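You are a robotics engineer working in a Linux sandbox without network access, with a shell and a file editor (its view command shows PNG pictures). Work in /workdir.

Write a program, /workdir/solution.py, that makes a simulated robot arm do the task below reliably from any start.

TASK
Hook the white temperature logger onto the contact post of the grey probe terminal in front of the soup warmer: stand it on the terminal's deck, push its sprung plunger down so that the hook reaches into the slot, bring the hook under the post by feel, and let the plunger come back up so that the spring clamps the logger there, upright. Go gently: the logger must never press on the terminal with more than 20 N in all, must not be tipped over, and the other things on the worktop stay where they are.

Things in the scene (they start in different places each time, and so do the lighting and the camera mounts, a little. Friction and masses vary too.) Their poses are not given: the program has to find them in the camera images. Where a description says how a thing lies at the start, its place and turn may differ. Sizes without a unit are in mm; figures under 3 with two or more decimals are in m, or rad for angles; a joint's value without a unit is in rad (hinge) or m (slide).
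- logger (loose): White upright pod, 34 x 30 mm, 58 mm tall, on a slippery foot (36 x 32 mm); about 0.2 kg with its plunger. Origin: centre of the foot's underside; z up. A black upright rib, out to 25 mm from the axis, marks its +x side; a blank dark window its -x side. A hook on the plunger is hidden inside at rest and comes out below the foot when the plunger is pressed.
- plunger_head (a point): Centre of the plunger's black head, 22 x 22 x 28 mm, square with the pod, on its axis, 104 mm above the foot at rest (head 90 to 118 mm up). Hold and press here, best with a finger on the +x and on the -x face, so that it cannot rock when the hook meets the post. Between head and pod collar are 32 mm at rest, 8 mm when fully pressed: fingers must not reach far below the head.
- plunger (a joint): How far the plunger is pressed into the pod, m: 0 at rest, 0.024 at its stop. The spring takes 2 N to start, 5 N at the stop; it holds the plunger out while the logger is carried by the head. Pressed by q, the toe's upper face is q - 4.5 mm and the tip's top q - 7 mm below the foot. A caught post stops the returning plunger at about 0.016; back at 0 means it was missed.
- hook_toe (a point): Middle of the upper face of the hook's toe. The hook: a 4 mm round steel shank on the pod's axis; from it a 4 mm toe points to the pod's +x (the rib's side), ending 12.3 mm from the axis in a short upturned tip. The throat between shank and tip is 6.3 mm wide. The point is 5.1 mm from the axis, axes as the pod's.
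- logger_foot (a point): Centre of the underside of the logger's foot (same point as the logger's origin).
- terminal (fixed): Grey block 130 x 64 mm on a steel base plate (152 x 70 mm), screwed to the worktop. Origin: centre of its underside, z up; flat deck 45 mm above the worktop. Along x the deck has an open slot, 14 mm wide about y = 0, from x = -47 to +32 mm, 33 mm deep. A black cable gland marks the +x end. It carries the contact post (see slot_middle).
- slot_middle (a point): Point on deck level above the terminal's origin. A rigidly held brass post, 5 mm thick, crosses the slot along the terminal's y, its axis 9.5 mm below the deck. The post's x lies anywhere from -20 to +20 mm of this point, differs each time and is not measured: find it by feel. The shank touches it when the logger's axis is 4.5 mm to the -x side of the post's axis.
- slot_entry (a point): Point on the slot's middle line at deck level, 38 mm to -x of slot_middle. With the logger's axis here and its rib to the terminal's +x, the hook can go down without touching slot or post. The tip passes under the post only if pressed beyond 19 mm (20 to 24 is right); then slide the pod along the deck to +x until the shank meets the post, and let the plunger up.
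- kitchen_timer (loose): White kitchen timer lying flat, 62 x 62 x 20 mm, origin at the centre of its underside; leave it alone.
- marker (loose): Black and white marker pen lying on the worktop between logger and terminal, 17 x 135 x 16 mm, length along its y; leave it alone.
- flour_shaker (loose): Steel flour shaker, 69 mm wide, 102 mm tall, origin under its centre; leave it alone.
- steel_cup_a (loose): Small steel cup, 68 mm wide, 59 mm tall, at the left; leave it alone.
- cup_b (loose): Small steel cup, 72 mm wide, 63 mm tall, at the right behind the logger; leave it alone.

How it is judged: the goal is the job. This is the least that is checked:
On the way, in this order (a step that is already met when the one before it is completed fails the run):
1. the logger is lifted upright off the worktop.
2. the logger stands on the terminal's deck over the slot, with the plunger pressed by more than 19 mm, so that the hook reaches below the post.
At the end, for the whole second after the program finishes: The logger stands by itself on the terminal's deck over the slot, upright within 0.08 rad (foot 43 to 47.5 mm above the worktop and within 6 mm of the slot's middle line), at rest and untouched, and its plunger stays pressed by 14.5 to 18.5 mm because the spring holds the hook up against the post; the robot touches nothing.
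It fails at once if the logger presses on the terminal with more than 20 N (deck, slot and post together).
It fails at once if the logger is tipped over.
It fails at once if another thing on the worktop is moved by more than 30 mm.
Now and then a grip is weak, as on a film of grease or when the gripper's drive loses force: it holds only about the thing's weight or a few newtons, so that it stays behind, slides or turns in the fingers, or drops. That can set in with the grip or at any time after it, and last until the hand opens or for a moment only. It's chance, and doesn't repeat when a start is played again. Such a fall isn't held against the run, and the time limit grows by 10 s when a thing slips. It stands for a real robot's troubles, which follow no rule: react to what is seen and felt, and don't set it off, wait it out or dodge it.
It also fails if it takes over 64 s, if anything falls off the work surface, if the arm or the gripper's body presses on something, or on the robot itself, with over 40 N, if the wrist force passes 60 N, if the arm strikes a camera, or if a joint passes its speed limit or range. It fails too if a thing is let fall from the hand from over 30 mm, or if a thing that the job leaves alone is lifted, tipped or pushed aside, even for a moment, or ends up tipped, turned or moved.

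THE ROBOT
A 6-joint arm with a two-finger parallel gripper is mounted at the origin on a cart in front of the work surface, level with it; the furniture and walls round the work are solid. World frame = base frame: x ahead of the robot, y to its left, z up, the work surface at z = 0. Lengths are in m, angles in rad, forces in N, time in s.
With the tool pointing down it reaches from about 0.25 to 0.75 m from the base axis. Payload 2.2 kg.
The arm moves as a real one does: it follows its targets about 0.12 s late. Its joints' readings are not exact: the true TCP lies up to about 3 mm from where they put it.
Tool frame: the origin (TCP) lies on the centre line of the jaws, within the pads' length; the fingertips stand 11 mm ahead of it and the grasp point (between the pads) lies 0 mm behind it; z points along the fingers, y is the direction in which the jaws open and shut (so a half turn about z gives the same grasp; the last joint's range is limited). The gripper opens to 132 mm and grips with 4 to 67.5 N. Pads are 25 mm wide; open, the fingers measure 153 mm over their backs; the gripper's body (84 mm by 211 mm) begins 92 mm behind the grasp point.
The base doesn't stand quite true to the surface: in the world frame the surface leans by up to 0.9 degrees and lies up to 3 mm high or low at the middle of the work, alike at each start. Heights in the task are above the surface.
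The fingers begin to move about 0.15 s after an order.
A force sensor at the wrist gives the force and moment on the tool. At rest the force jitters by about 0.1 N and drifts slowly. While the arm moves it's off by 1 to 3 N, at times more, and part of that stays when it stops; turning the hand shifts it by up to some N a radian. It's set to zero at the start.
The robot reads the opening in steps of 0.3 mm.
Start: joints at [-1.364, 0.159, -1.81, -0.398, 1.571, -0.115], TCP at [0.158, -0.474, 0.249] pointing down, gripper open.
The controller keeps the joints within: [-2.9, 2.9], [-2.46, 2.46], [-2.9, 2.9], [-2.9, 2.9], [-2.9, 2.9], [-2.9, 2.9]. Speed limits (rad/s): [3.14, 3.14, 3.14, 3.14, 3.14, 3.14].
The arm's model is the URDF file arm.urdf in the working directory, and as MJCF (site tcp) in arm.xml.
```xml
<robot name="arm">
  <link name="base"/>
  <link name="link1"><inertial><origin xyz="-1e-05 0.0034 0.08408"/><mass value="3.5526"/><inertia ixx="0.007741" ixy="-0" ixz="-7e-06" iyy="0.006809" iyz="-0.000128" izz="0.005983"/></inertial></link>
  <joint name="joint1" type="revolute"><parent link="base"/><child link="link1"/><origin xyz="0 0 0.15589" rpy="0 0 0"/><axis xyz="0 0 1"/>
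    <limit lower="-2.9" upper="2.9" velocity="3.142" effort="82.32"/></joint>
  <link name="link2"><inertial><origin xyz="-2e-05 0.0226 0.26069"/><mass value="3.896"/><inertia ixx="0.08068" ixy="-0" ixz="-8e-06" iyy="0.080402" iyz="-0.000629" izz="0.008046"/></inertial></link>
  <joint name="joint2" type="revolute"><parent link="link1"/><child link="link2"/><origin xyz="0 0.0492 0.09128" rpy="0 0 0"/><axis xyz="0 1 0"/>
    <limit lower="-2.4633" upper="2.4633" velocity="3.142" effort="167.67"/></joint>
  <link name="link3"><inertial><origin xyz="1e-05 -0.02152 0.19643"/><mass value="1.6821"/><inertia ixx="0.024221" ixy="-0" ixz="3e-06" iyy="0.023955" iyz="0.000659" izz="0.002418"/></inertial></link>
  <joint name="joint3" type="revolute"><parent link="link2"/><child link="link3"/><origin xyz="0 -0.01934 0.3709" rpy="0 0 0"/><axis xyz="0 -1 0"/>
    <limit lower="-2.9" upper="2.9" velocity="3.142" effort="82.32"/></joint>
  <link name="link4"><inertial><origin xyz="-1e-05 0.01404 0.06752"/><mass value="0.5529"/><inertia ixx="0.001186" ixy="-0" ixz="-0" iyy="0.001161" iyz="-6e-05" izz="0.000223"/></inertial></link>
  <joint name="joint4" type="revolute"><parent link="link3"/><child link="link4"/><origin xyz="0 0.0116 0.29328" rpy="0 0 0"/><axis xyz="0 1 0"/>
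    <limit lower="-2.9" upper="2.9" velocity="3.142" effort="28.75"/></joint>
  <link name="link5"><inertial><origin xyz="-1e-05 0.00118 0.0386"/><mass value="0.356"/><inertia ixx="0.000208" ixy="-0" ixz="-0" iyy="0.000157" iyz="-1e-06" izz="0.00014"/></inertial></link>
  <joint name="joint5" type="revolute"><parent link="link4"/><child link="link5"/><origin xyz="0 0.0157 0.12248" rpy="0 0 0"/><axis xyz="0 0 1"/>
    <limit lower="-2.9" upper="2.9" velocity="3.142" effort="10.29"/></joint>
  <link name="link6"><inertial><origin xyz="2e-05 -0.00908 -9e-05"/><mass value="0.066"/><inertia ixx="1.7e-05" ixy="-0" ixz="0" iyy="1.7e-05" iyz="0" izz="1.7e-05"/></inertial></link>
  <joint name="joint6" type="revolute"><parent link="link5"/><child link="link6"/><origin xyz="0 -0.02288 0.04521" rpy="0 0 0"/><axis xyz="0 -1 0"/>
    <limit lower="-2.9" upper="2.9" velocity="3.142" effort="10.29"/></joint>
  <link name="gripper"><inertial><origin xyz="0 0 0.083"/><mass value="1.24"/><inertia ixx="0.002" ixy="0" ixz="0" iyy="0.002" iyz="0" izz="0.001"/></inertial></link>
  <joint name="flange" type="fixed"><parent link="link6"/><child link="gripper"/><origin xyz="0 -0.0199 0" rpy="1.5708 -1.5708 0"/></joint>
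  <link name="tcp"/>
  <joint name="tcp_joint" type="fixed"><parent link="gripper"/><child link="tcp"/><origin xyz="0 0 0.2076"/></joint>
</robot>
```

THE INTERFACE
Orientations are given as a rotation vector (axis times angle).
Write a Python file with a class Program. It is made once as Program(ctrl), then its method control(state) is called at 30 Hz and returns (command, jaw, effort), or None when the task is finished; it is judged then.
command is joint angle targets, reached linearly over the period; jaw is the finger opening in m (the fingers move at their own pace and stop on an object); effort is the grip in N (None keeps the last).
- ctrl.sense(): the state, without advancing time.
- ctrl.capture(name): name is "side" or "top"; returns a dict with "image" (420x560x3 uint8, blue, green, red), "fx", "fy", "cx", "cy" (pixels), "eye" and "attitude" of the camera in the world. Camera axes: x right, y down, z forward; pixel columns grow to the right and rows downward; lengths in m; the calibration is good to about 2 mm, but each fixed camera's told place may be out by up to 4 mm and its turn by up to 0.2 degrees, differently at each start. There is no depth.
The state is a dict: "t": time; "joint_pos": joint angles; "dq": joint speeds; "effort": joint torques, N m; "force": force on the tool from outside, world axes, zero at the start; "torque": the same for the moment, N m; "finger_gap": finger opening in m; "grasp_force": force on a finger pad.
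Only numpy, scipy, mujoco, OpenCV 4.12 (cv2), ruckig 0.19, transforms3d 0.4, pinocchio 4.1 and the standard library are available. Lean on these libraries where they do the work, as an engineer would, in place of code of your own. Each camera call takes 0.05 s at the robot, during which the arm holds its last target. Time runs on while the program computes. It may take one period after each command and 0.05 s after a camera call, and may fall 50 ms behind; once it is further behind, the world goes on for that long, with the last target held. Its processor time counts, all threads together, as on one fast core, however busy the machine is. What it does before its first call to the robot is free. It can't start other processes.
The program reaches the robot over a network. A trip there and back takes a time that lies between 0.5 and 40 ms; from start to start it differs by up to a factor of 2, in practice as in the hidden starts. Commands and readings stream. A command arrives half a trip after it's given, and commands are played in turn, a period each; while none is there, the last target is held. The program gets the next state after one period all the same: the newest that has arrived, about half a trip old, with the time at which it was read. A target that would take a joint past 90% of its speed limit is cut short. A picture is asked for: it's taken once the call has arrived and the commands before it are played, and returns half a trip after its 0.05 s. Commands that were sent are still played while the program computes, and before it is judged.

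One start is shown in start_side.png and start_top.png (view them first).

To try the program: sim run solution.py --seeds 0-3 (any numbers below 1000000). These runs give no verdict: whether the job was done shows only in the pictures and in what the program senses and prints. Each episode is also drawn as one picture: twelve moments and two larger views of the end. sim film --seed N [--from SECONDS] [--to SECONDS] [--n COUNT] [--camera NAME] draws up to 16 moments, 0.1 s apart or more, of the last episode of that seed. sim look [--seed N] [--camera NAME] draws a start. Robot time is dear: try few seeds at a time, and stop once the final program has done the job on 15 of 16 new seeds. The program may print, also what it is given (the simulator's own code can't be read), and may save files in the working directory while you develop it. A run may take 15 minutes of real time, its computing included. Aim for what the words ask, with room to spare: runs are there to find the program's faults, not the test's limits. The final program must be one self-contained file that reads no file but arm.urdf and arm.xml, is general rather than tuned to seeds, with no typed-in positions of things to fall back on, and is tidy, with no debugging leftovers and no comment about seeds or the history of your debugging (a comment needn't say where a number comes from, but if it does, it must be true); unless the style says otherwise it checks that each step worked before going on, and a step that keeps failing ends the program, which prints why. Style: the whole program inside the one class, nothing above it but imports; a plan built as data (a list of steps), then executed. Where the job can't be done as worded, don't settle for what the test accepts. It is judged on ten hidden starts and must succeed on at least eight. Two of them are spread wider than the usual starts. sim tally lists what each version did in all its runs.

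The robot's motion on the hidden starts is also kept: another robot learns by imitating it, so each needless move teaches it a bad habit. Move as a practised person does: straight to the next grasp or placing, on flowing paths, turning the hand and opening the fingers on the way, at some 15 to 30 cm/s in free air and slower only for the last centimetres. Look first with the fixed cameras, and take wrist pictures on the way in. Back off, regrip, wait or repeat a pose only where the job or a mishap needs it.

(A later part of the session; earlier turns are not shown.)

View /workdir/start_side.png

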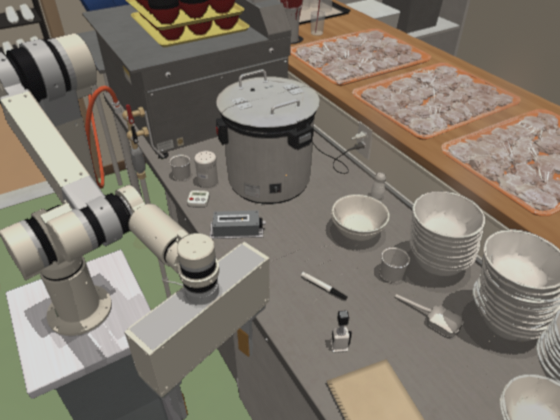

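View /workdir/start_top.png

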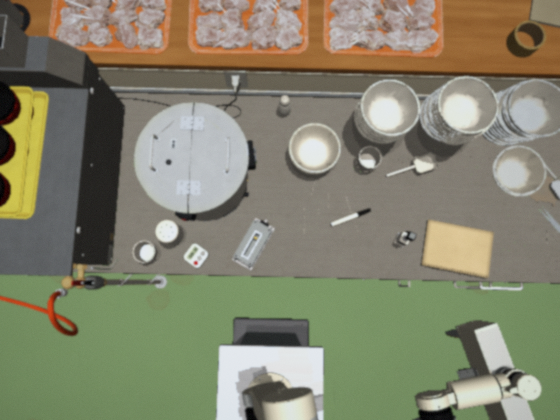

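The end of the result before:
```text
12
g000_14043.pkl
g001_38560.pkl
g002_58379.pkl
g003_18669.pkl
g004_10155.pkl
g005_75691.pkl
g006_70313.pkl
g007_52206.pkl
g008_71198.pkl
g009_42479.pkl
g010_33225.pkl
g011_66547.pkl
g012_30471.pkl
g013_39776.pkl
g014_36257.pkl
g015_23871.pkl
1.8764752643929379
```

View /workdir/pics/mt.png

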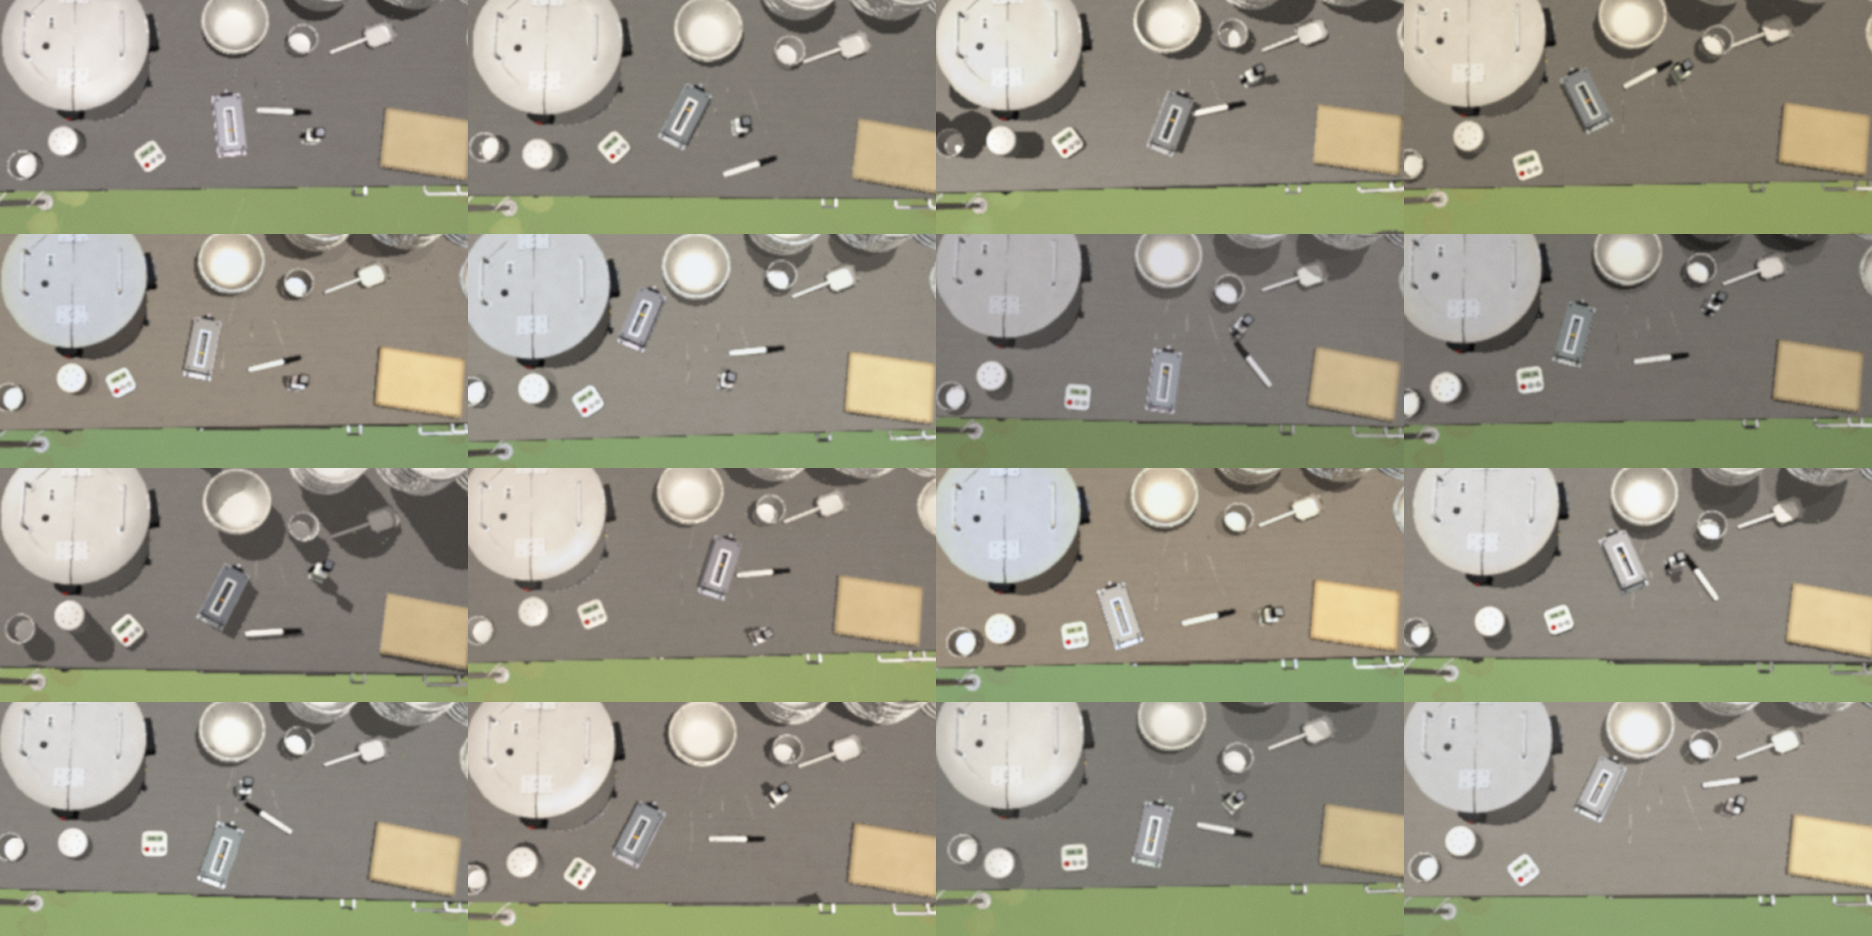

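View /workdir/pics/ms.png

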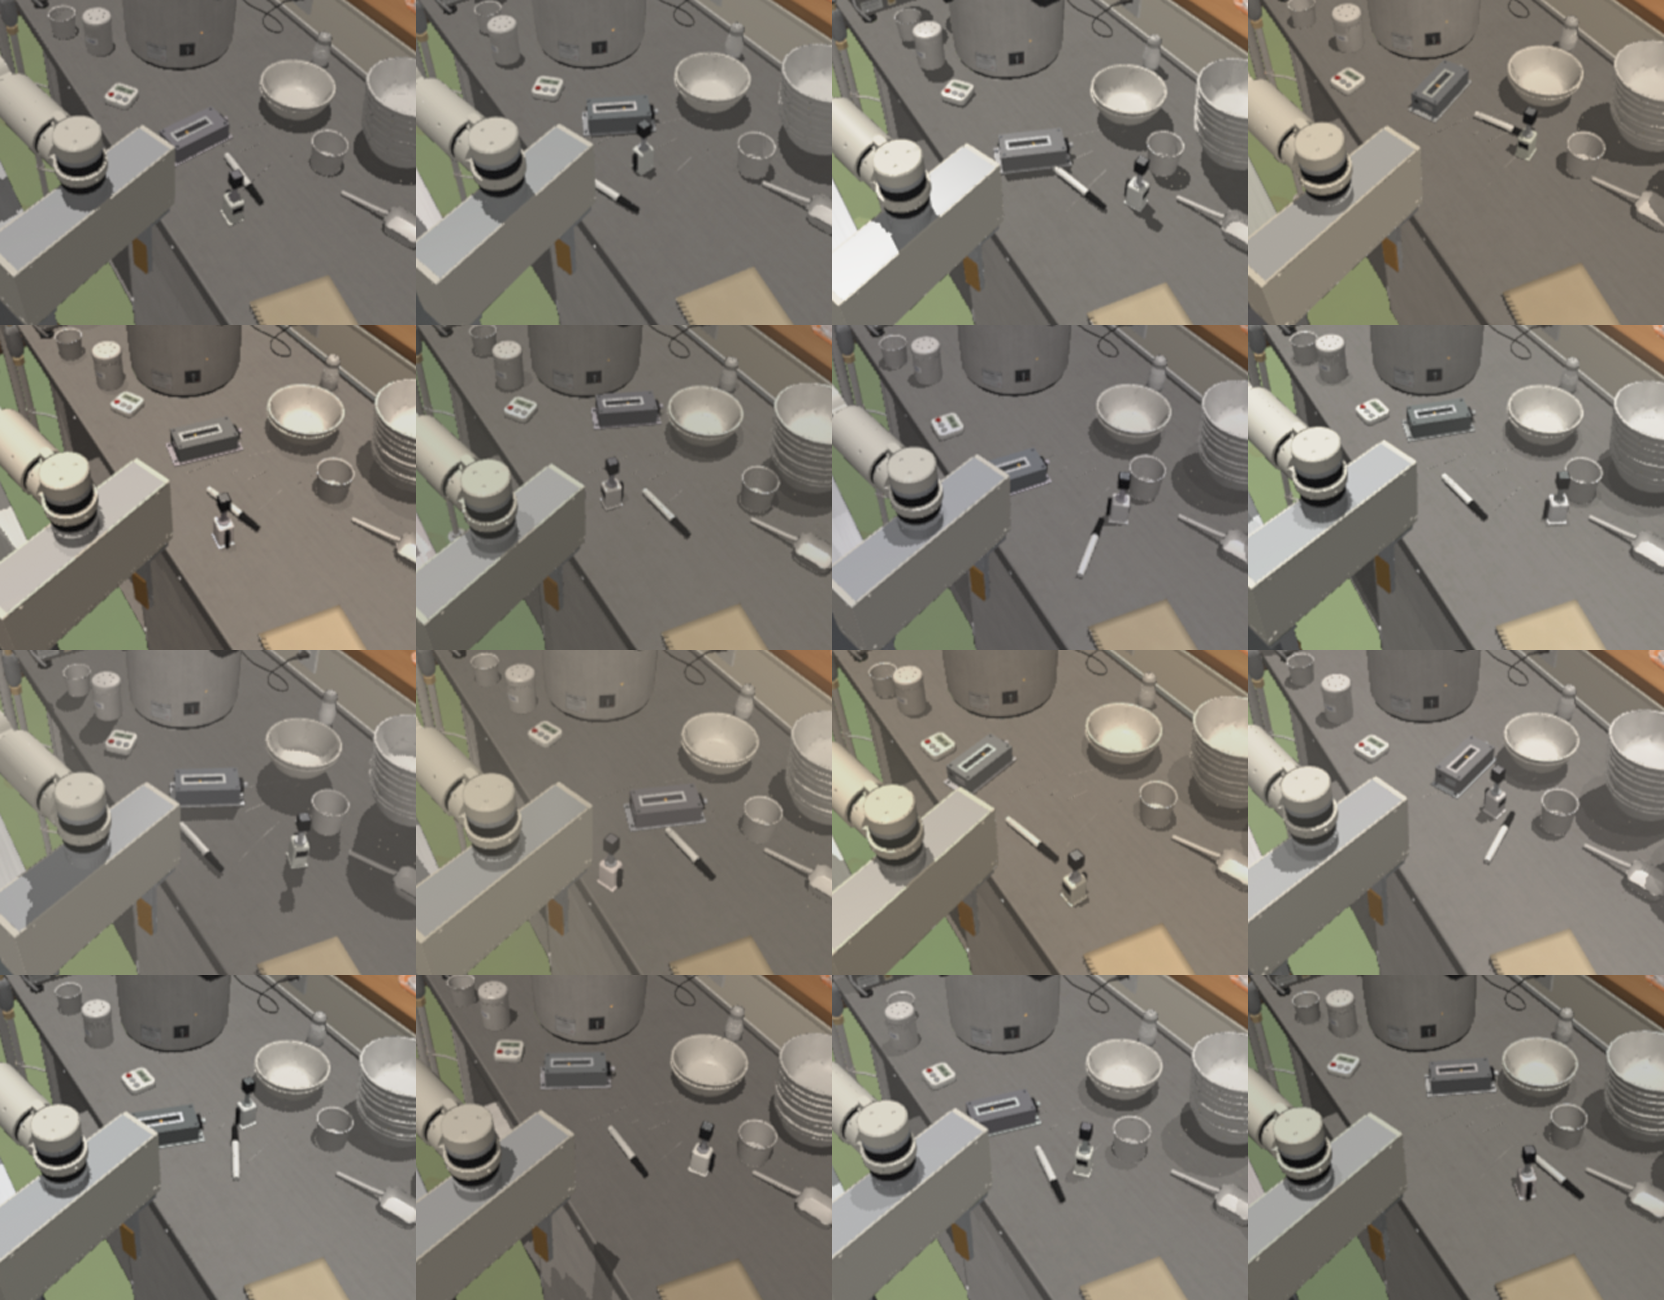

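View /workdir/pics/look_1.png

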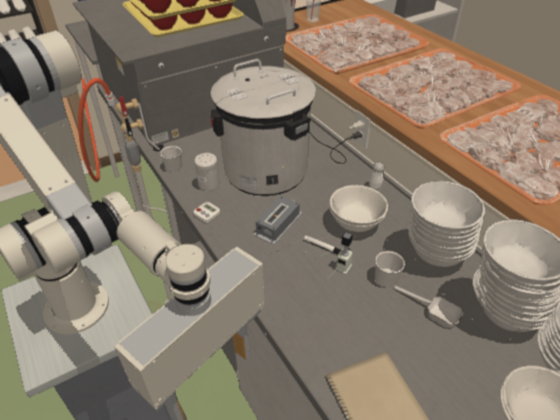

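```bash
cd /workdir; cat > dev/m2.py <<'E'
import pickle,glob,cv2,numpy as np
from scipy.spatial.transform import Rotation as Ro
fs=sorted(glob.glob('data/g*.pkl'))
D=[pickle.load(open(f,'rb')) for f in fs]
LT=[(313,135),(741,126),(1253,75),(1682,71),(297,381),(727,379),(1242,325),(1715,302),(321,571),(760,634),(1272,614),(1676,563),(245,788),(778,794),(1234,800),(1735,805)]
TT=[(229,124),(685,117),(1171,122),(1587,100),(203,347),(641,318),(1164,379),(1575,333),(225,596),(719,567),(1120,615),(1624,562),(220,854),(638,834),(1153,833),(1600,789)]
def back(c,uv,z):
    R=Ro.from_rotvec(c['attitude']).as_matrix(); d=R@np.array([(uv[0]-c['cx'])/c['fx'],(uv[1]-c['cy'])/c['fy'],1]); return c['eye']+d*(z-c['eye'][2])/d[2]
def proj(c,p):
    R=Ro.from_rotvec(c['attitude']).as_matrix(); q=R.T@(p-c['eye']); return q[0]/q[2]*c['fx']+c['cx'],q[1]/q[2]*c['fy']+c['cy']
def crop(c,p,w,h,s):
    u,v=proj(c,p); return cv2.resize(cv2.getRectSubPix(c['image'],(w,h),(round(u)+.5,round(v)+.5)),None,fx=s,fy=s,interpolation=cv2.INTER_CUBIC)
L=[];T=[];G=[]
for i,d in enumerate(D):
    f=lambda p:((p[0]%468)/1.3+130,(p[1]%234)/1.3+130)
    pl=back(d['top'],f(LT[i]),.06); pt=back(d['top'],f(TT[i]),.045); G.append((pl,pt)); print(i,pl.round(3),pt.round(3))
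    L.append(np.vstack([crop(d['top'],pl,36,32,7),crop(d['side'],pl,36,56,7)]))
    T.append(np.vstack([crop(d['top'],pt,72,72,6),crop(d['side'],pt,72,50,6)]))
pickle.dump(G,open('dev/guess.pkl','wb'))
cv2.imwrite('pics/l.png',np.vstack([np.hstack(L[i:i+8]) for i in range(0,16,8)]))
cv2.imwrite('pics/t.png',np.vstack([np.hstack(T[i:i+4]) for i in range(0,8,4)]))
E
python dev/m2.py
```

View /workdir/pics/l.png

View /workdir/pics/t.png

```text
0 [ 0.481 -0.301  0.06 ] [ 0.511 -0.105  0.045]
1 [ 0.526 -0.196  0.06 ] [ 0.548 -0.066  0.045]
2 [ 0.622 -0.322  0.06 ] [ 0.515 -0.121  0.045]
3 [ 0.62 -0.23  0.06] [ 0.557 -0.005  0.045]
4 [ 0.46  -0.268  0.06 ] [ 0.548 -0.048  0.045]
5 [ 0.481 -0.181  0.06 ] [0.634 0.014 0.045]
6 [ 0.593 -0.301  0.06 ] [ 0.46  -0.116  0.045]
7 [ 0.637 -0.325  0.06 ] [0.569 0.007 0.045]
8 [ 0.587 -0.32   0.06 ] [ 0.526 -0.095  0.045]
9 [ 0.407 -0.271  0.06 ] [ 0.573 -0.184  0.045]
10 [ 0.461 -0.364  0.06 ] [ 0.469 -0.007  0.045]
11 [ 0.592 -0.195  0.06 ] [ 0.596 -0.072  0.045]
12 [ 0.614 -0.154  0.06 ] [ 0.455 -0.096  0.045]
13 [ 0.609 -0.293  0.06 ] [0.515 0.036 0.045]
14 [ 0.558 -0.261  0.06 ] [ 0.486 -0.07   0.045]
15 [ 0.564 -0.336  0.06 ] [ 0.607 -0.021  0.045]
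```

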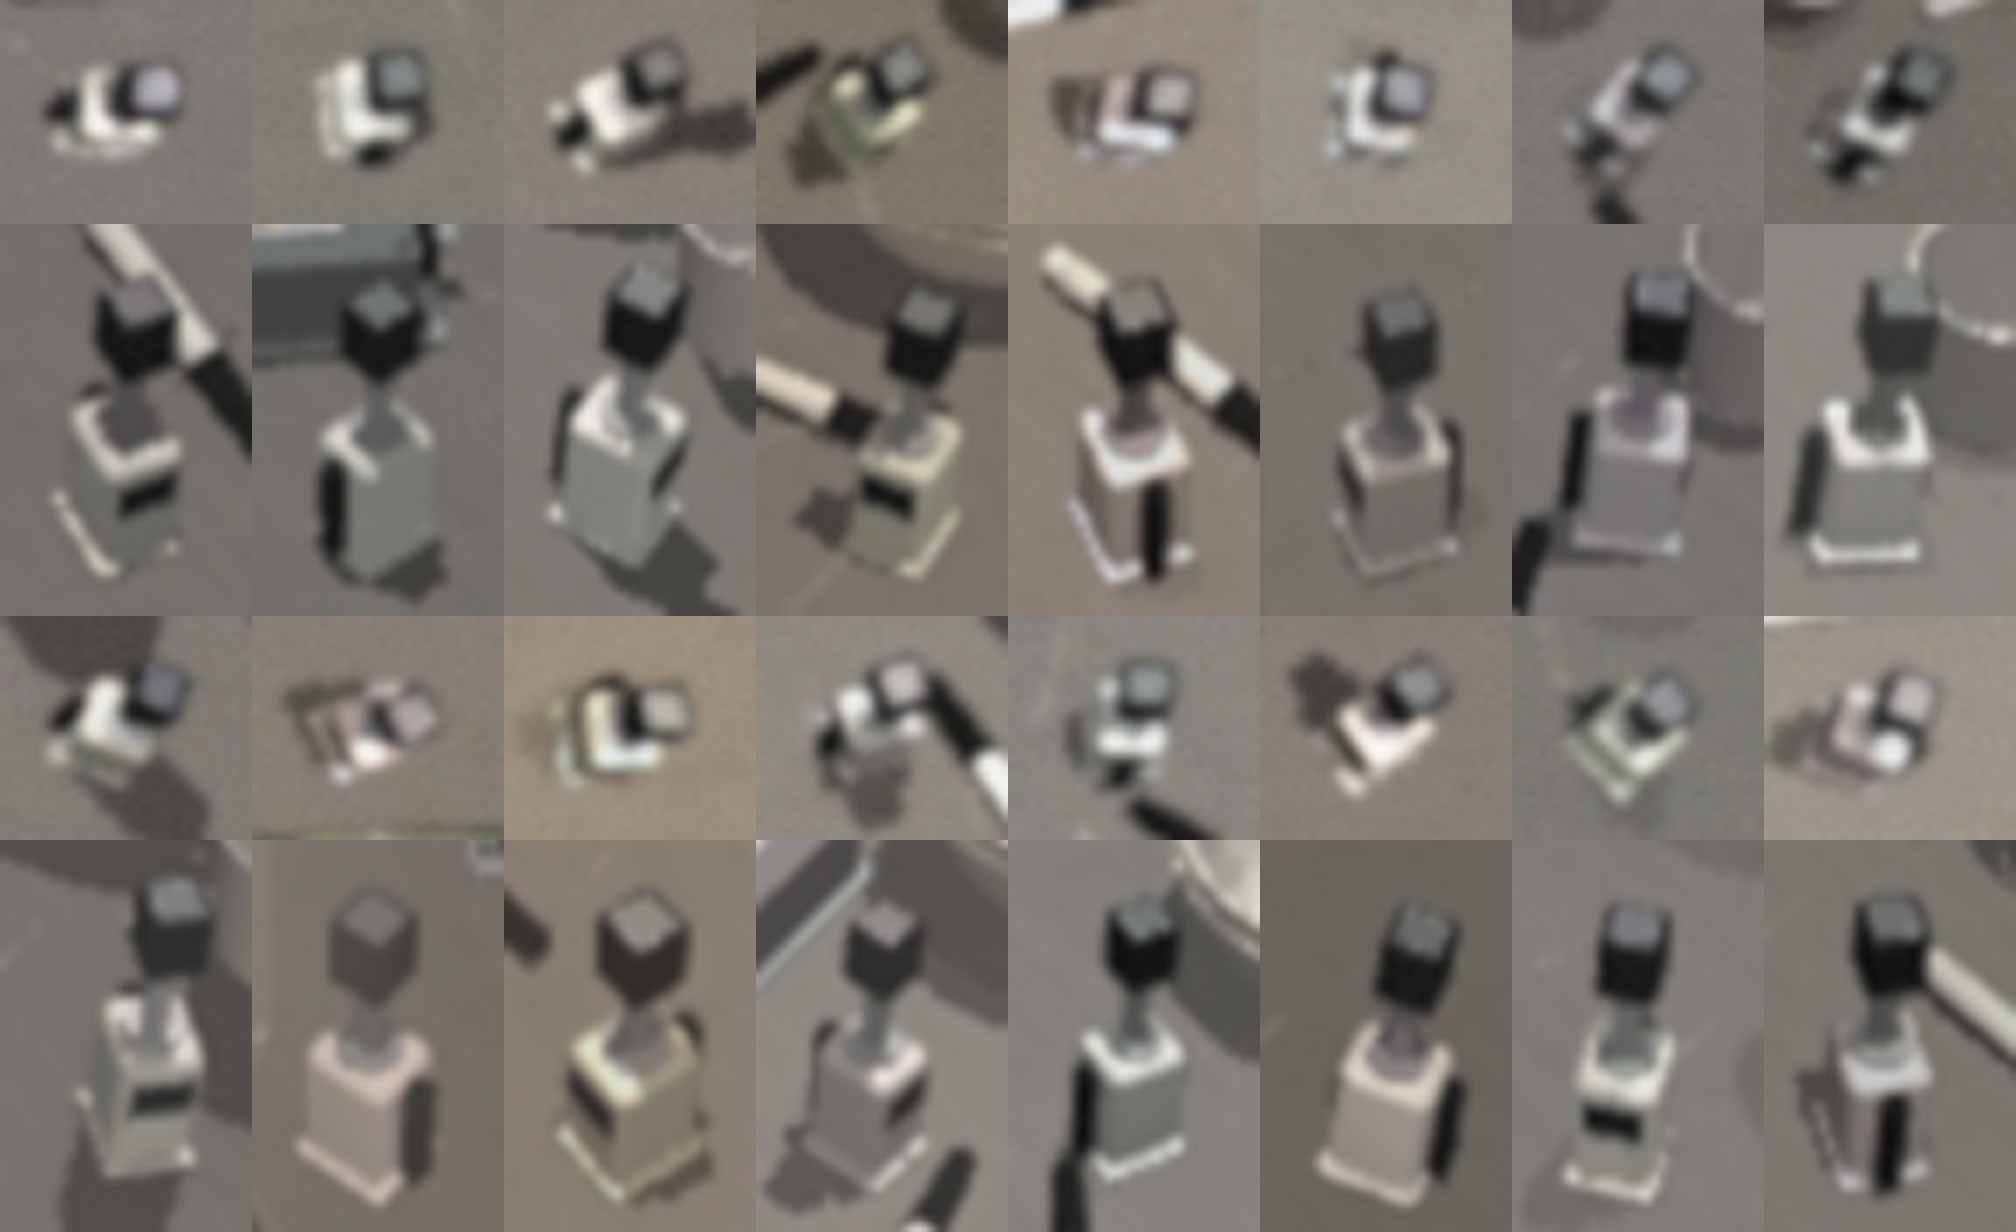

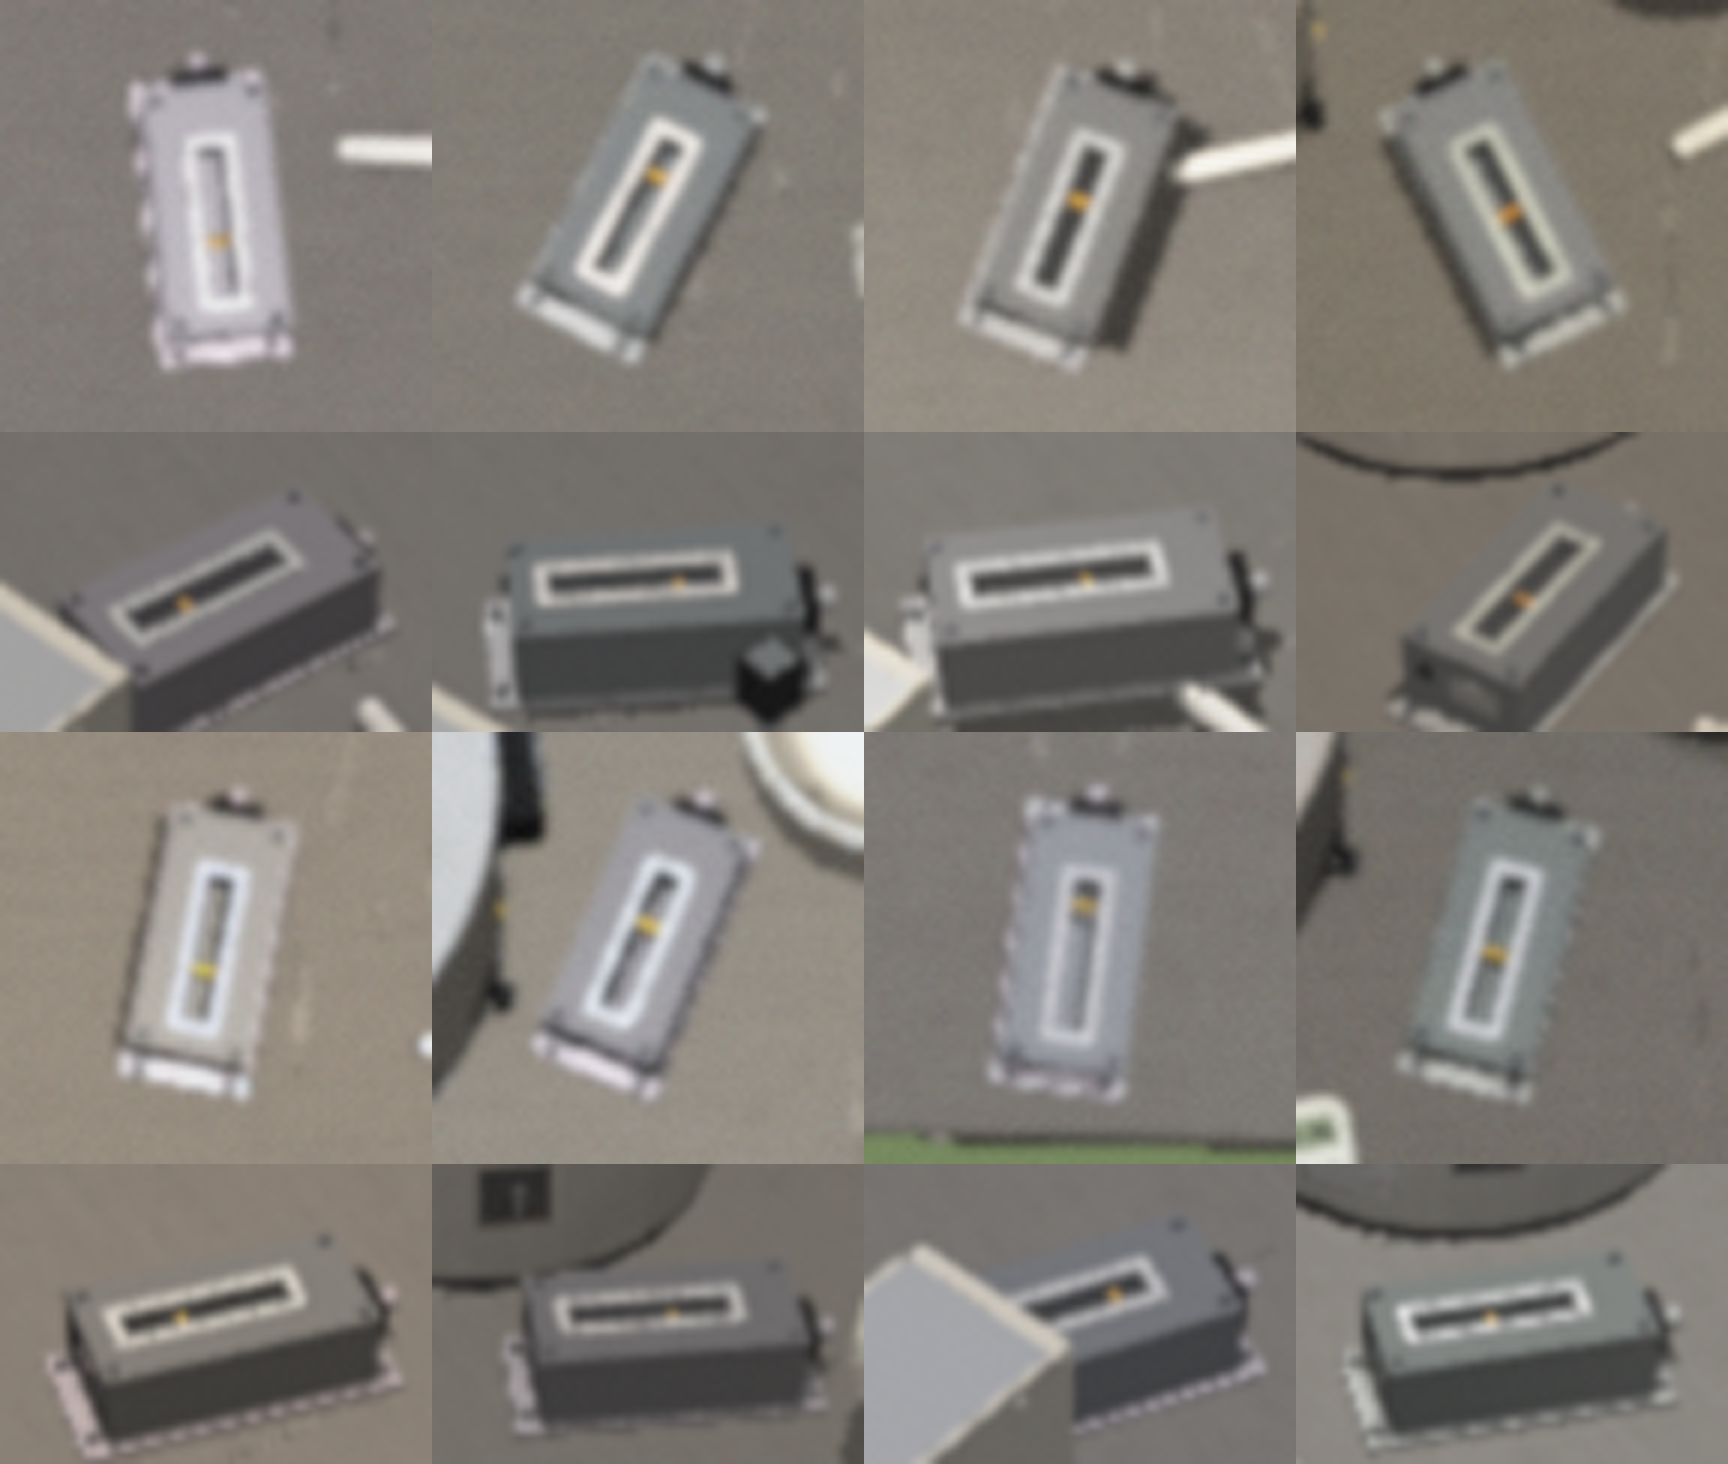

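```bash
cd /workdir; cat > dev/vis.py <<'E'
import cv2, numpy as np
from scipy.spatial.transform import Rotation
class V:
    # part: (layer, x0,x1,y0,y1,z0,z1, top shade, side shade)
    LOGGER=[(0,-18,18,-16,16,0,4,'foot','wall'),
            (1,-17,17,-15,15,4,52,'roof','wall'),
            (1,17,25,-4,4,6,50,'black','black'),
            (1,-17.6,-17,-10,10,30,44,'black','black'),
            (2,-10,10,-10,10,52,58,'collar','stem'),
            (3,-5,5,-5,5,58,90,'stem','stem'),
            (4,-11,11,-11,11,90,118,'black','black'),
            (5,-8.5,8.5,-8.5,8.5,118,118,'cap','cap')]
    TERMINAL=[(0,-76,76,-35,35,0,3,'plate','case'),
              (1,-65,65,-32,32,3,45,'deck','case'),
              (1,65,73,-13,13,10,36,'gland','gland'),
              (2,-53,38,-13,13,45,45,'rim','rim'),
              (3,-47,32,-7,7,45,45,'slot','slot')]
    SHADE={'foot':1.4,'roof':1.7,'wall':1.0,'black':.25,'collar':1.1,'stem':.85,'cap':1.1,
           'plate':1.4,'deck':1.15,'case':.7,'gland':.35,'rim':1.75,'slot':.65}
    FINE=4; BLUR=.8
    def cam(s,c):
        R=Rotation.from_rotvec(c['attitude']).as_matrix()
        K=np.array([[c['fx'],0,c['cx']],[0,c['fy'],c['cy']],[0,0,1]])
        return dict(P=K@np.c_[R.T,-R.T@c['eye']],eye=np.array(c['eye']),grey=cv2.cvtColor(c['image'],cv2.COLOR_BGR2GRAY).astype(np.float32))
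    def proj(s,cam,p):
        h=p@cam['P'][:,:3].T+cam['P'][:,3]; return h[...,:2]/h[...,2:]
    def rz(s,a):
        c,n=np.cos(a),np.sin(a); return np.array([[c,-n,0],[n,c,0],[0,0,1]])
    def model(s,parts):
        faces=[]; shades=[]
        for layer,x0,x1,y0,y1,z0,z1,top,side in parts:
            if top in('collar','stem'):
                a=np.arange(8)*np.pi/4; ring=np.c_[np.cos(a),np.sin(a)]*x1*1.05
            else: ring=np.array([[x0,y0],[x1,y0],[x1,y1],[x0,y1]],float)
            mid=np.r_[ring.mean(0),0]
            n=len(ring)
            F=[]
            if z1>z0:
                for i in range(n):
                    a,b=ring[i],ring[(i+1)%n]
                    F.append((np.array([[*a,z0],[*b,z0],[*b,z1],[*a,z1]]),[b[1]-a[1],a[0]-b[0],0],(side,i if side in('wall','case') else 0)))
            F.append((np.c_[ring,np.full(n,z1)],[0,0,1],(top,0)))
            for poly,nrm,key in F:
                if key not in shades: shades.append(key)
                faces.append((np.vstack([poly,np.repeat(poly[-1:],8-len(poly),0)])/1000,nrm,layer,mid/1000,shades.index(key)))
        k=('poly','normal','layer','mid','shade')
        m={a:np.array(b) for a,b in zip(k,zip(*faces))}
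        m['tone']=np.array([s.SHADE[n] for n,_ in shades]); m['names']=shades
        return m
    def window(s,cam,things,pad):
        uv=np.vstack([s.proj(cam,m['poly'].reshape(-1,3)@s.rz(p[3]).T+p[:3]) for m,p in things])
        lo=np.maximum(np.floor(uv.min(0)-pad),0).astype(int); hi=np.minimum(np.ceil(uv.max(0)+pad+1),cam['grey'].shape[::-1]).astype(int)
        return lo,hi
    def cover(s,cam,things,win):
        lo,hi=win; w,h=hi-lo; F=s.FINE
        lab=np.zeros((h*F,w*F),np.uint8); n=1
        for m,p in things:
            R=s.rz(p[3]); eye=(cam['eye']-p[:3])@R
            uv=np.round(((s.proj(cam,m['poly']@R.T+p[:3])-lo+.5)*F-.5)*16).astype(np.int32)
            seen=((eye-m['poly'][:,0])*m['normal']).sum(1)>0
            for i in np.lexsort((m['mid']@eye,m['layer'])):
                if seen[i]: cv2.fillConvexPoly(lab,uv[i],int(n+m['shade'][i]),cv2.LINE_8,4)
            n+=len(m['tone'])
        return lab,n
    def soften(s,img):
        return cv2.GaussianBlur(cv2.resize(img,None,fx=1/s.FINE,fy=1/s.FINE,interpolation=cv2.INTER_AREA),(0,0),s.BLUR)
    def shares(s,lab,n):
        h,w=np.array(lab.shape)//s.FINE
        cell=(np.arange(h*s.FINE)//s.FINE*w)[:,None]+np.arange(w*s.FINE)//s.FINE
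        c=np.bincount((cell*n+lab).ravel(),minlength=h*w*n).reshape(h,w,n).astype(np.float32)/s.FINE**2
        return cv2.GaussianBlur(c,(0,0),s.BLUR)
    def fit(s,cam,things,free,iters=6,dbg=None):
        things=[(m,np.array(p,float)) for m,p in things]
        win=s.window(cam,things,5); lo,hi=win
        img=cam['grey'][lo[1]:hi[1],lo[0]:hi[0]]
        level=np.median(img); img=img/level
        prior=np.concatenate([m['tone'] for m,_ in things])
        wt=np.ones(img.shape,np.float32)
        for it in range(iters):
            lab,n=s.cover(cam,things,win); C=s.shares(lab,n)
            out=(C[...,0]>.97).astype(np.float32)
            bg=(cv2.GaussianBlur(img*out,(0,0),1.5)+1e-3)/(cv2.GaussianBlur(out,(0,0),1.5)+1e-3)
            near=C[...,0]<.97
            A=C[near][:,1:]; y=(img-C[...,0]*bg)[near]; w=wt[near]
            tone=np.linalg.solve((A.T*w)@A+.5*np.eye(n-1),(A.T*w)@y+.5*prior)
            res=img-C[...,0]*bg-C[...,1:]@tone
            wt=1/(1+(res/.15)**2)
            cost=np.log1p((res[near]/.15)**2).sum(); null=np.log1p(((img-bg)[near]/.15)**2).sum()
            if it==iters-1: break
            lut=np.r_[0,tone].astype(np.float32); J=[]
            for k,ax in free:
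                d=.05 if ax==3 else .001; two=[]
                for sg in(1,-1):
                    things[k][1][ax]+=sg*d; l,_=s.cover(cam,things,win); things[k][1][ax]-=sg*d
                    two.append(s.soften(lut[l])+s.soften((l==0).astype(np.float32))*bg)
                J.append((two[0]-two[1]).ravel()/2)
            J=np.array(J); W=J*wt.ravel()
            st=np.linalg.solve(W@J.T+1e-3*np.eye(len(J)),W@res.ravel())
            for (k,ax),d in zip(free,np.clip(1.4*st,-3,3)): things[k][1][ax]+=d*(.05 if ax==3 else .001)
        if dbg is not None: dbg.append((img*level,(img-res)*level,tone))
        return [p for _,p in things],cost,null,near.sum()
    def match(s,cam,m,p,reach):
        win=s.window(cam,[(m,p)],2); lo,hi=win
        lab,n=s.cover(cam,[(m,p)],win); t=s.soften(np.r_[1,m['tone']].astype(np.float32)[lab])
        size=hi-lo+2*reach
        img=cv2.getRectSubPix(cam['grey'],tuple(map(int,size)),tuple((lo+hi-1)/2))
        r=cv2.matchTemplate(img,t,cv2.TM_CCOEFF_NORMED); _,best,_,at=cv2.minMaxLoc(r)
        uv=s.proj(cam,p[:3])+np.array(at)-reach
        return best,np.r_[s.back(cam,uv,p[2]),p[3]]
    def back(s,cam,uv,z):
        d=np.linalg.solve(cam['P'][:,:3],np.r_[uv,1]); return cam['eye']+d*(z-cam['eye'][2])/d[2]
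E
cat > dev/t1.py <<'E'
import pickle,glob,cv2,numpy as np,time,sys
sys.path.insert(0,'dev'); from vis import V
v=V(); L=v.model(v.LOGGER); T=v.model(v.TERMINAL)
D=[pickle.load(open(f,'rb')) for f in sorted(glob.glob('data/g*.pkl'))]; G=pickle.load(open('dev/guess.pkl','rb'))
ims=[];imt=[];out=[]
for i,(d,(pl,pt)) in enumerate(zip(D,G)):
    cs=[v.cam(d[n]) for n in('top','side')]; t0=time.time()
    R=[[v.match(c,L,np.r_[pl[:2],0,a],4) for c in cs] for a in np.arange(24)*np.pi/12]
    sc=np.array([[x[0] for x in r] for r in R]); k=sc.sum(1).argmax(); t1=time.time()
    dbg=[]; f=[v.fit(c,[(L,R[k][j][1])],[(0,0),(0,1),(0,3)],8,dbg) for j,c in enumerate(cs)]; t2=time.time()
    alt=[ (sc.sum(1)[[(k+q+e)%24 for e in(-2,-1,0,1,2)]].max()).round(2) for q in (0,6,12,18)]
    print(i,sc[k].round(2),alt,(f[0][0][0]-f[1][0][0]).round(4),[(round(x[1]),round(x[2])) for x in f],round(t1-t0,3),round(t2-t1,3))
    pad=lambda a,h,w:cv2.resize(np.pad(a,((0,max(0,h-a.shape[0])),(0,max(0,w-a.shape[1]))))[:h,:w],None,fx=4,fy=4,interpolation=cv2.INTER_CUBIC)
    ims.append(np.vstack([np.hstack([pad(a,h,32),pad(b,h,32)]) for (a,b,_),h in zip(dbg,(32,56))]))
    r=max((v.match(cs[0],T,np.r_[pt[:2],0,a],5) for a in np.arange(60)*np.pi/30),key=lambda x:x[0])
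    dbg=[]; ft=v.fit(cs[0],[(T,r[1])],[(0,0),(0,1),(0,3)],8,dbg)
    r2=v.match(cs[1],T,ft[0][0],4); fs=v.fit(cs[1],[(T,r2[1])],[(0,0),(0,1),(0,3)],8,dbg)
    print('    T',round(r[0],2),round(r2[0],2),ft[0][0].round(3),(ft[0][0]-fs[0][0]).round(4))
    imt.append(np.vstack([np.hstack([pad(a,h,64),pad(b,h,64)]) for (a,b,_),h in zip(dbg,(66,50))]))
    out.append((f[0][0][0],f[1][0][0],ft[0][0],fs[0][0]))
pickle.dump(out,open('dev/fits.pkl','wb'))
cv2.imwrite('pics/l.png',np.vstack([np.hstack(ims[i:i+4]) for i in range(0,16,4)]))
cv2.imwrite('pics/t.png',np.vstack([np.hstack(imt[i:i+3]) for i in range(0,6,3)]))
E
OMP_NUM_THREADS=1 python dev/t1.py | sed 's/np.float64//g'
```

View /workdir/pics/l.png

View /workdir/pics/t.png

```text
0 [0.87 0.7 ] [(1.58), (1.11), (1.44), (1.3)] [-0.0004 -0.002   0.      0.0813] [(86, 373), (390, 928)] 0.029 0.028
    T 0.7 0.54 [ 0.515 -0.107  0.     0.087] [-0.0005 -0.0002  0.      0.009 ]
1 [0.8  0.79] [(1.59), (1.26), (1.46), (1.21)] [ 0.0057 -0.002   0.     -0.025 ] [(101, 401), (204, 798)] 0.025 0.021
    T 0.75 0.78 [ 0.559 -0.066  0.     5.797] [ 0.0068  0.002   0.     -0.0045]
2 [0.69 0.79] [(1.48), (1.28), (1.34), (1.29)] [-0.0001 -0.0064  0.     -0.0247] [(129, 424), (306, 832)] 0.024 0.021
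    T 0.68 0.75 [ 0.519 -0.121  0.     5.878] [ 0.001  -0.0041 -0.      0.0015]
3 [0.57 0.66] [(1.22), (1.12), (1.01), (0.94)] [-0.0037  0.007   0.     -0.0004] [(109, 262), (279, 745)] 0.023 0.021
    T 0.76 0.81 [ 0.565 -0.003  0.     0.454] [-0.0037  0.0092  0.      0.0003]
4 [0.72 0.79] [(1.5), (1.27), (1.47), (1.14)] [-0.0006 -0.0017  0.      0.0005] [(85, 216), (361, 986)] 0.023 0.02
    T 0.78 0.87 [ 0.554 -0.048  0.     6.067] [-0.0001 -0.0019  0.     -0.0009]
5 [0.86 0.91] [(1.77), (1.55), (1.54), (1.53)] [-0.0029  0.0023  0.      0.0964] [(59, 220), (150, 620)] 0.023 0.02
    T 0.64 0.88 [0.642 0.014 0.    5.856] [-0.0009  0.0047  0.     -0.0084]
6 [0.82 0.84] [(1.66), (1.23), (1.44), (1.24)] [-0.0025 -0.0051  0.      0.0228] [(70, 247), (210, 743)] 0.023 0.021
    T 0.75 0.52 [ 0.461 -0.117  0.     6.163] [-0.0031 -0.0045  0.     -0.0206]
7 [0.87 0.86] [(1.72), (1.29), (1.54), (1.35)] [ 0.0035 -0.002  -0.     -0.1122] [(105, 366), (207, 863)] 0.024 0.021
    T 0.8 0.85 [0.575 0.011 0.    6.004] [0.0051 0.0009 0.     0.0003]
8 [0.65 0.71] [(1.36), (1.1), (1.18), (1.26)] [-0.0095 -0.0056  0.      0.0809] [(159, 416), (212, 908)] 0.028 0.027
    T 0.59 0.77 [ 0.533 -0.093  0.     5.811] [-0.0083 -0.004   0.     -0.0019]
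9 [0.62 0.83] [(1.45), (1.26), (1.36), (1.05)] [ 0.0002 -0.0047  0.     -0.0616] [(125, 219), (212, 906)] 0.024 0.021
    T 0.77 0.82 [ 0.58  -0.19   0.     5.938] [ 0.0012 -0.0038  0.      0.0074]
10 [0.86 0.85] [(1.7), (1.47), (1.44), (1.5)] [-0.0019  0.0032  0.      0.0069] [(96, 321), (277, 798)] 0.025 0.021
    T 0.75 0.73 [ 0.474 -0.006  0.     0.288] [-0.0018  0.0068  0.      0.0072]
11 [0.55 0.63] [(1.18), (1.0), (0.99), (0.99)] [ 0.01   -0.0017  0.      0.1227] [(130, 294), (268, 701)] 0.022 0.02
    T 0.66 0.75 [ 0.606 -0.07   0.     0.418] [ 0.0105 -0.001  -0.     -0.0042]
12 [0.8  0.83] [(1.63), (1.23), (1.49), (1.39)] [ 0.0041  0.0004  0.     -0.1005] [(86, 271), (266, 805)] 0.022 0.02
    T 0.81 0.59 [ 0.458 -0.1    0.     5.973] [ 0.0037  0.001   0.     -0.005 ]
13 [0.69 0.84] [(1.53), (1.33), (1.38), (1.1)] [ 0.0014  0.0063 -0.     -0.0931] [(142, 379), (316, 1256)] 0.026 0.023
    T 0.8 0.88 [0.522 0.036 0.    5.816] [ 0.0011  0.0086  0.     -0.0021]
14 [0.81 0.91] [(1.71), (1.31), (1.4), (1.31)] [ 0.0035 -0.0012  0.     -0.0225] [(103, 307), (236, 791)] 0.024 0.02
    T 0.77 0.55 [ 0.489 -0.069  0.     6.045] [ 0.004   0.0001  0.     -0.0005]
15 [0.64 0.8 ] [(1.45), (1.25), (1.35), (1.25)] [ 0.0021  0.0019 -0.      0.0261] [(81, 245), (353, 913)] 0.024 0.025
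    T 0.76 0.84 [ 0.618 -0.022  0.     5.829] [ 0.0025  0.0053  0.     -0.0022]
[ WARN:0@2.132] global loadsave.cpp:1063 imwrite_ Unsupported depth image for selected encoder is fallbacked to CV_8U.
```

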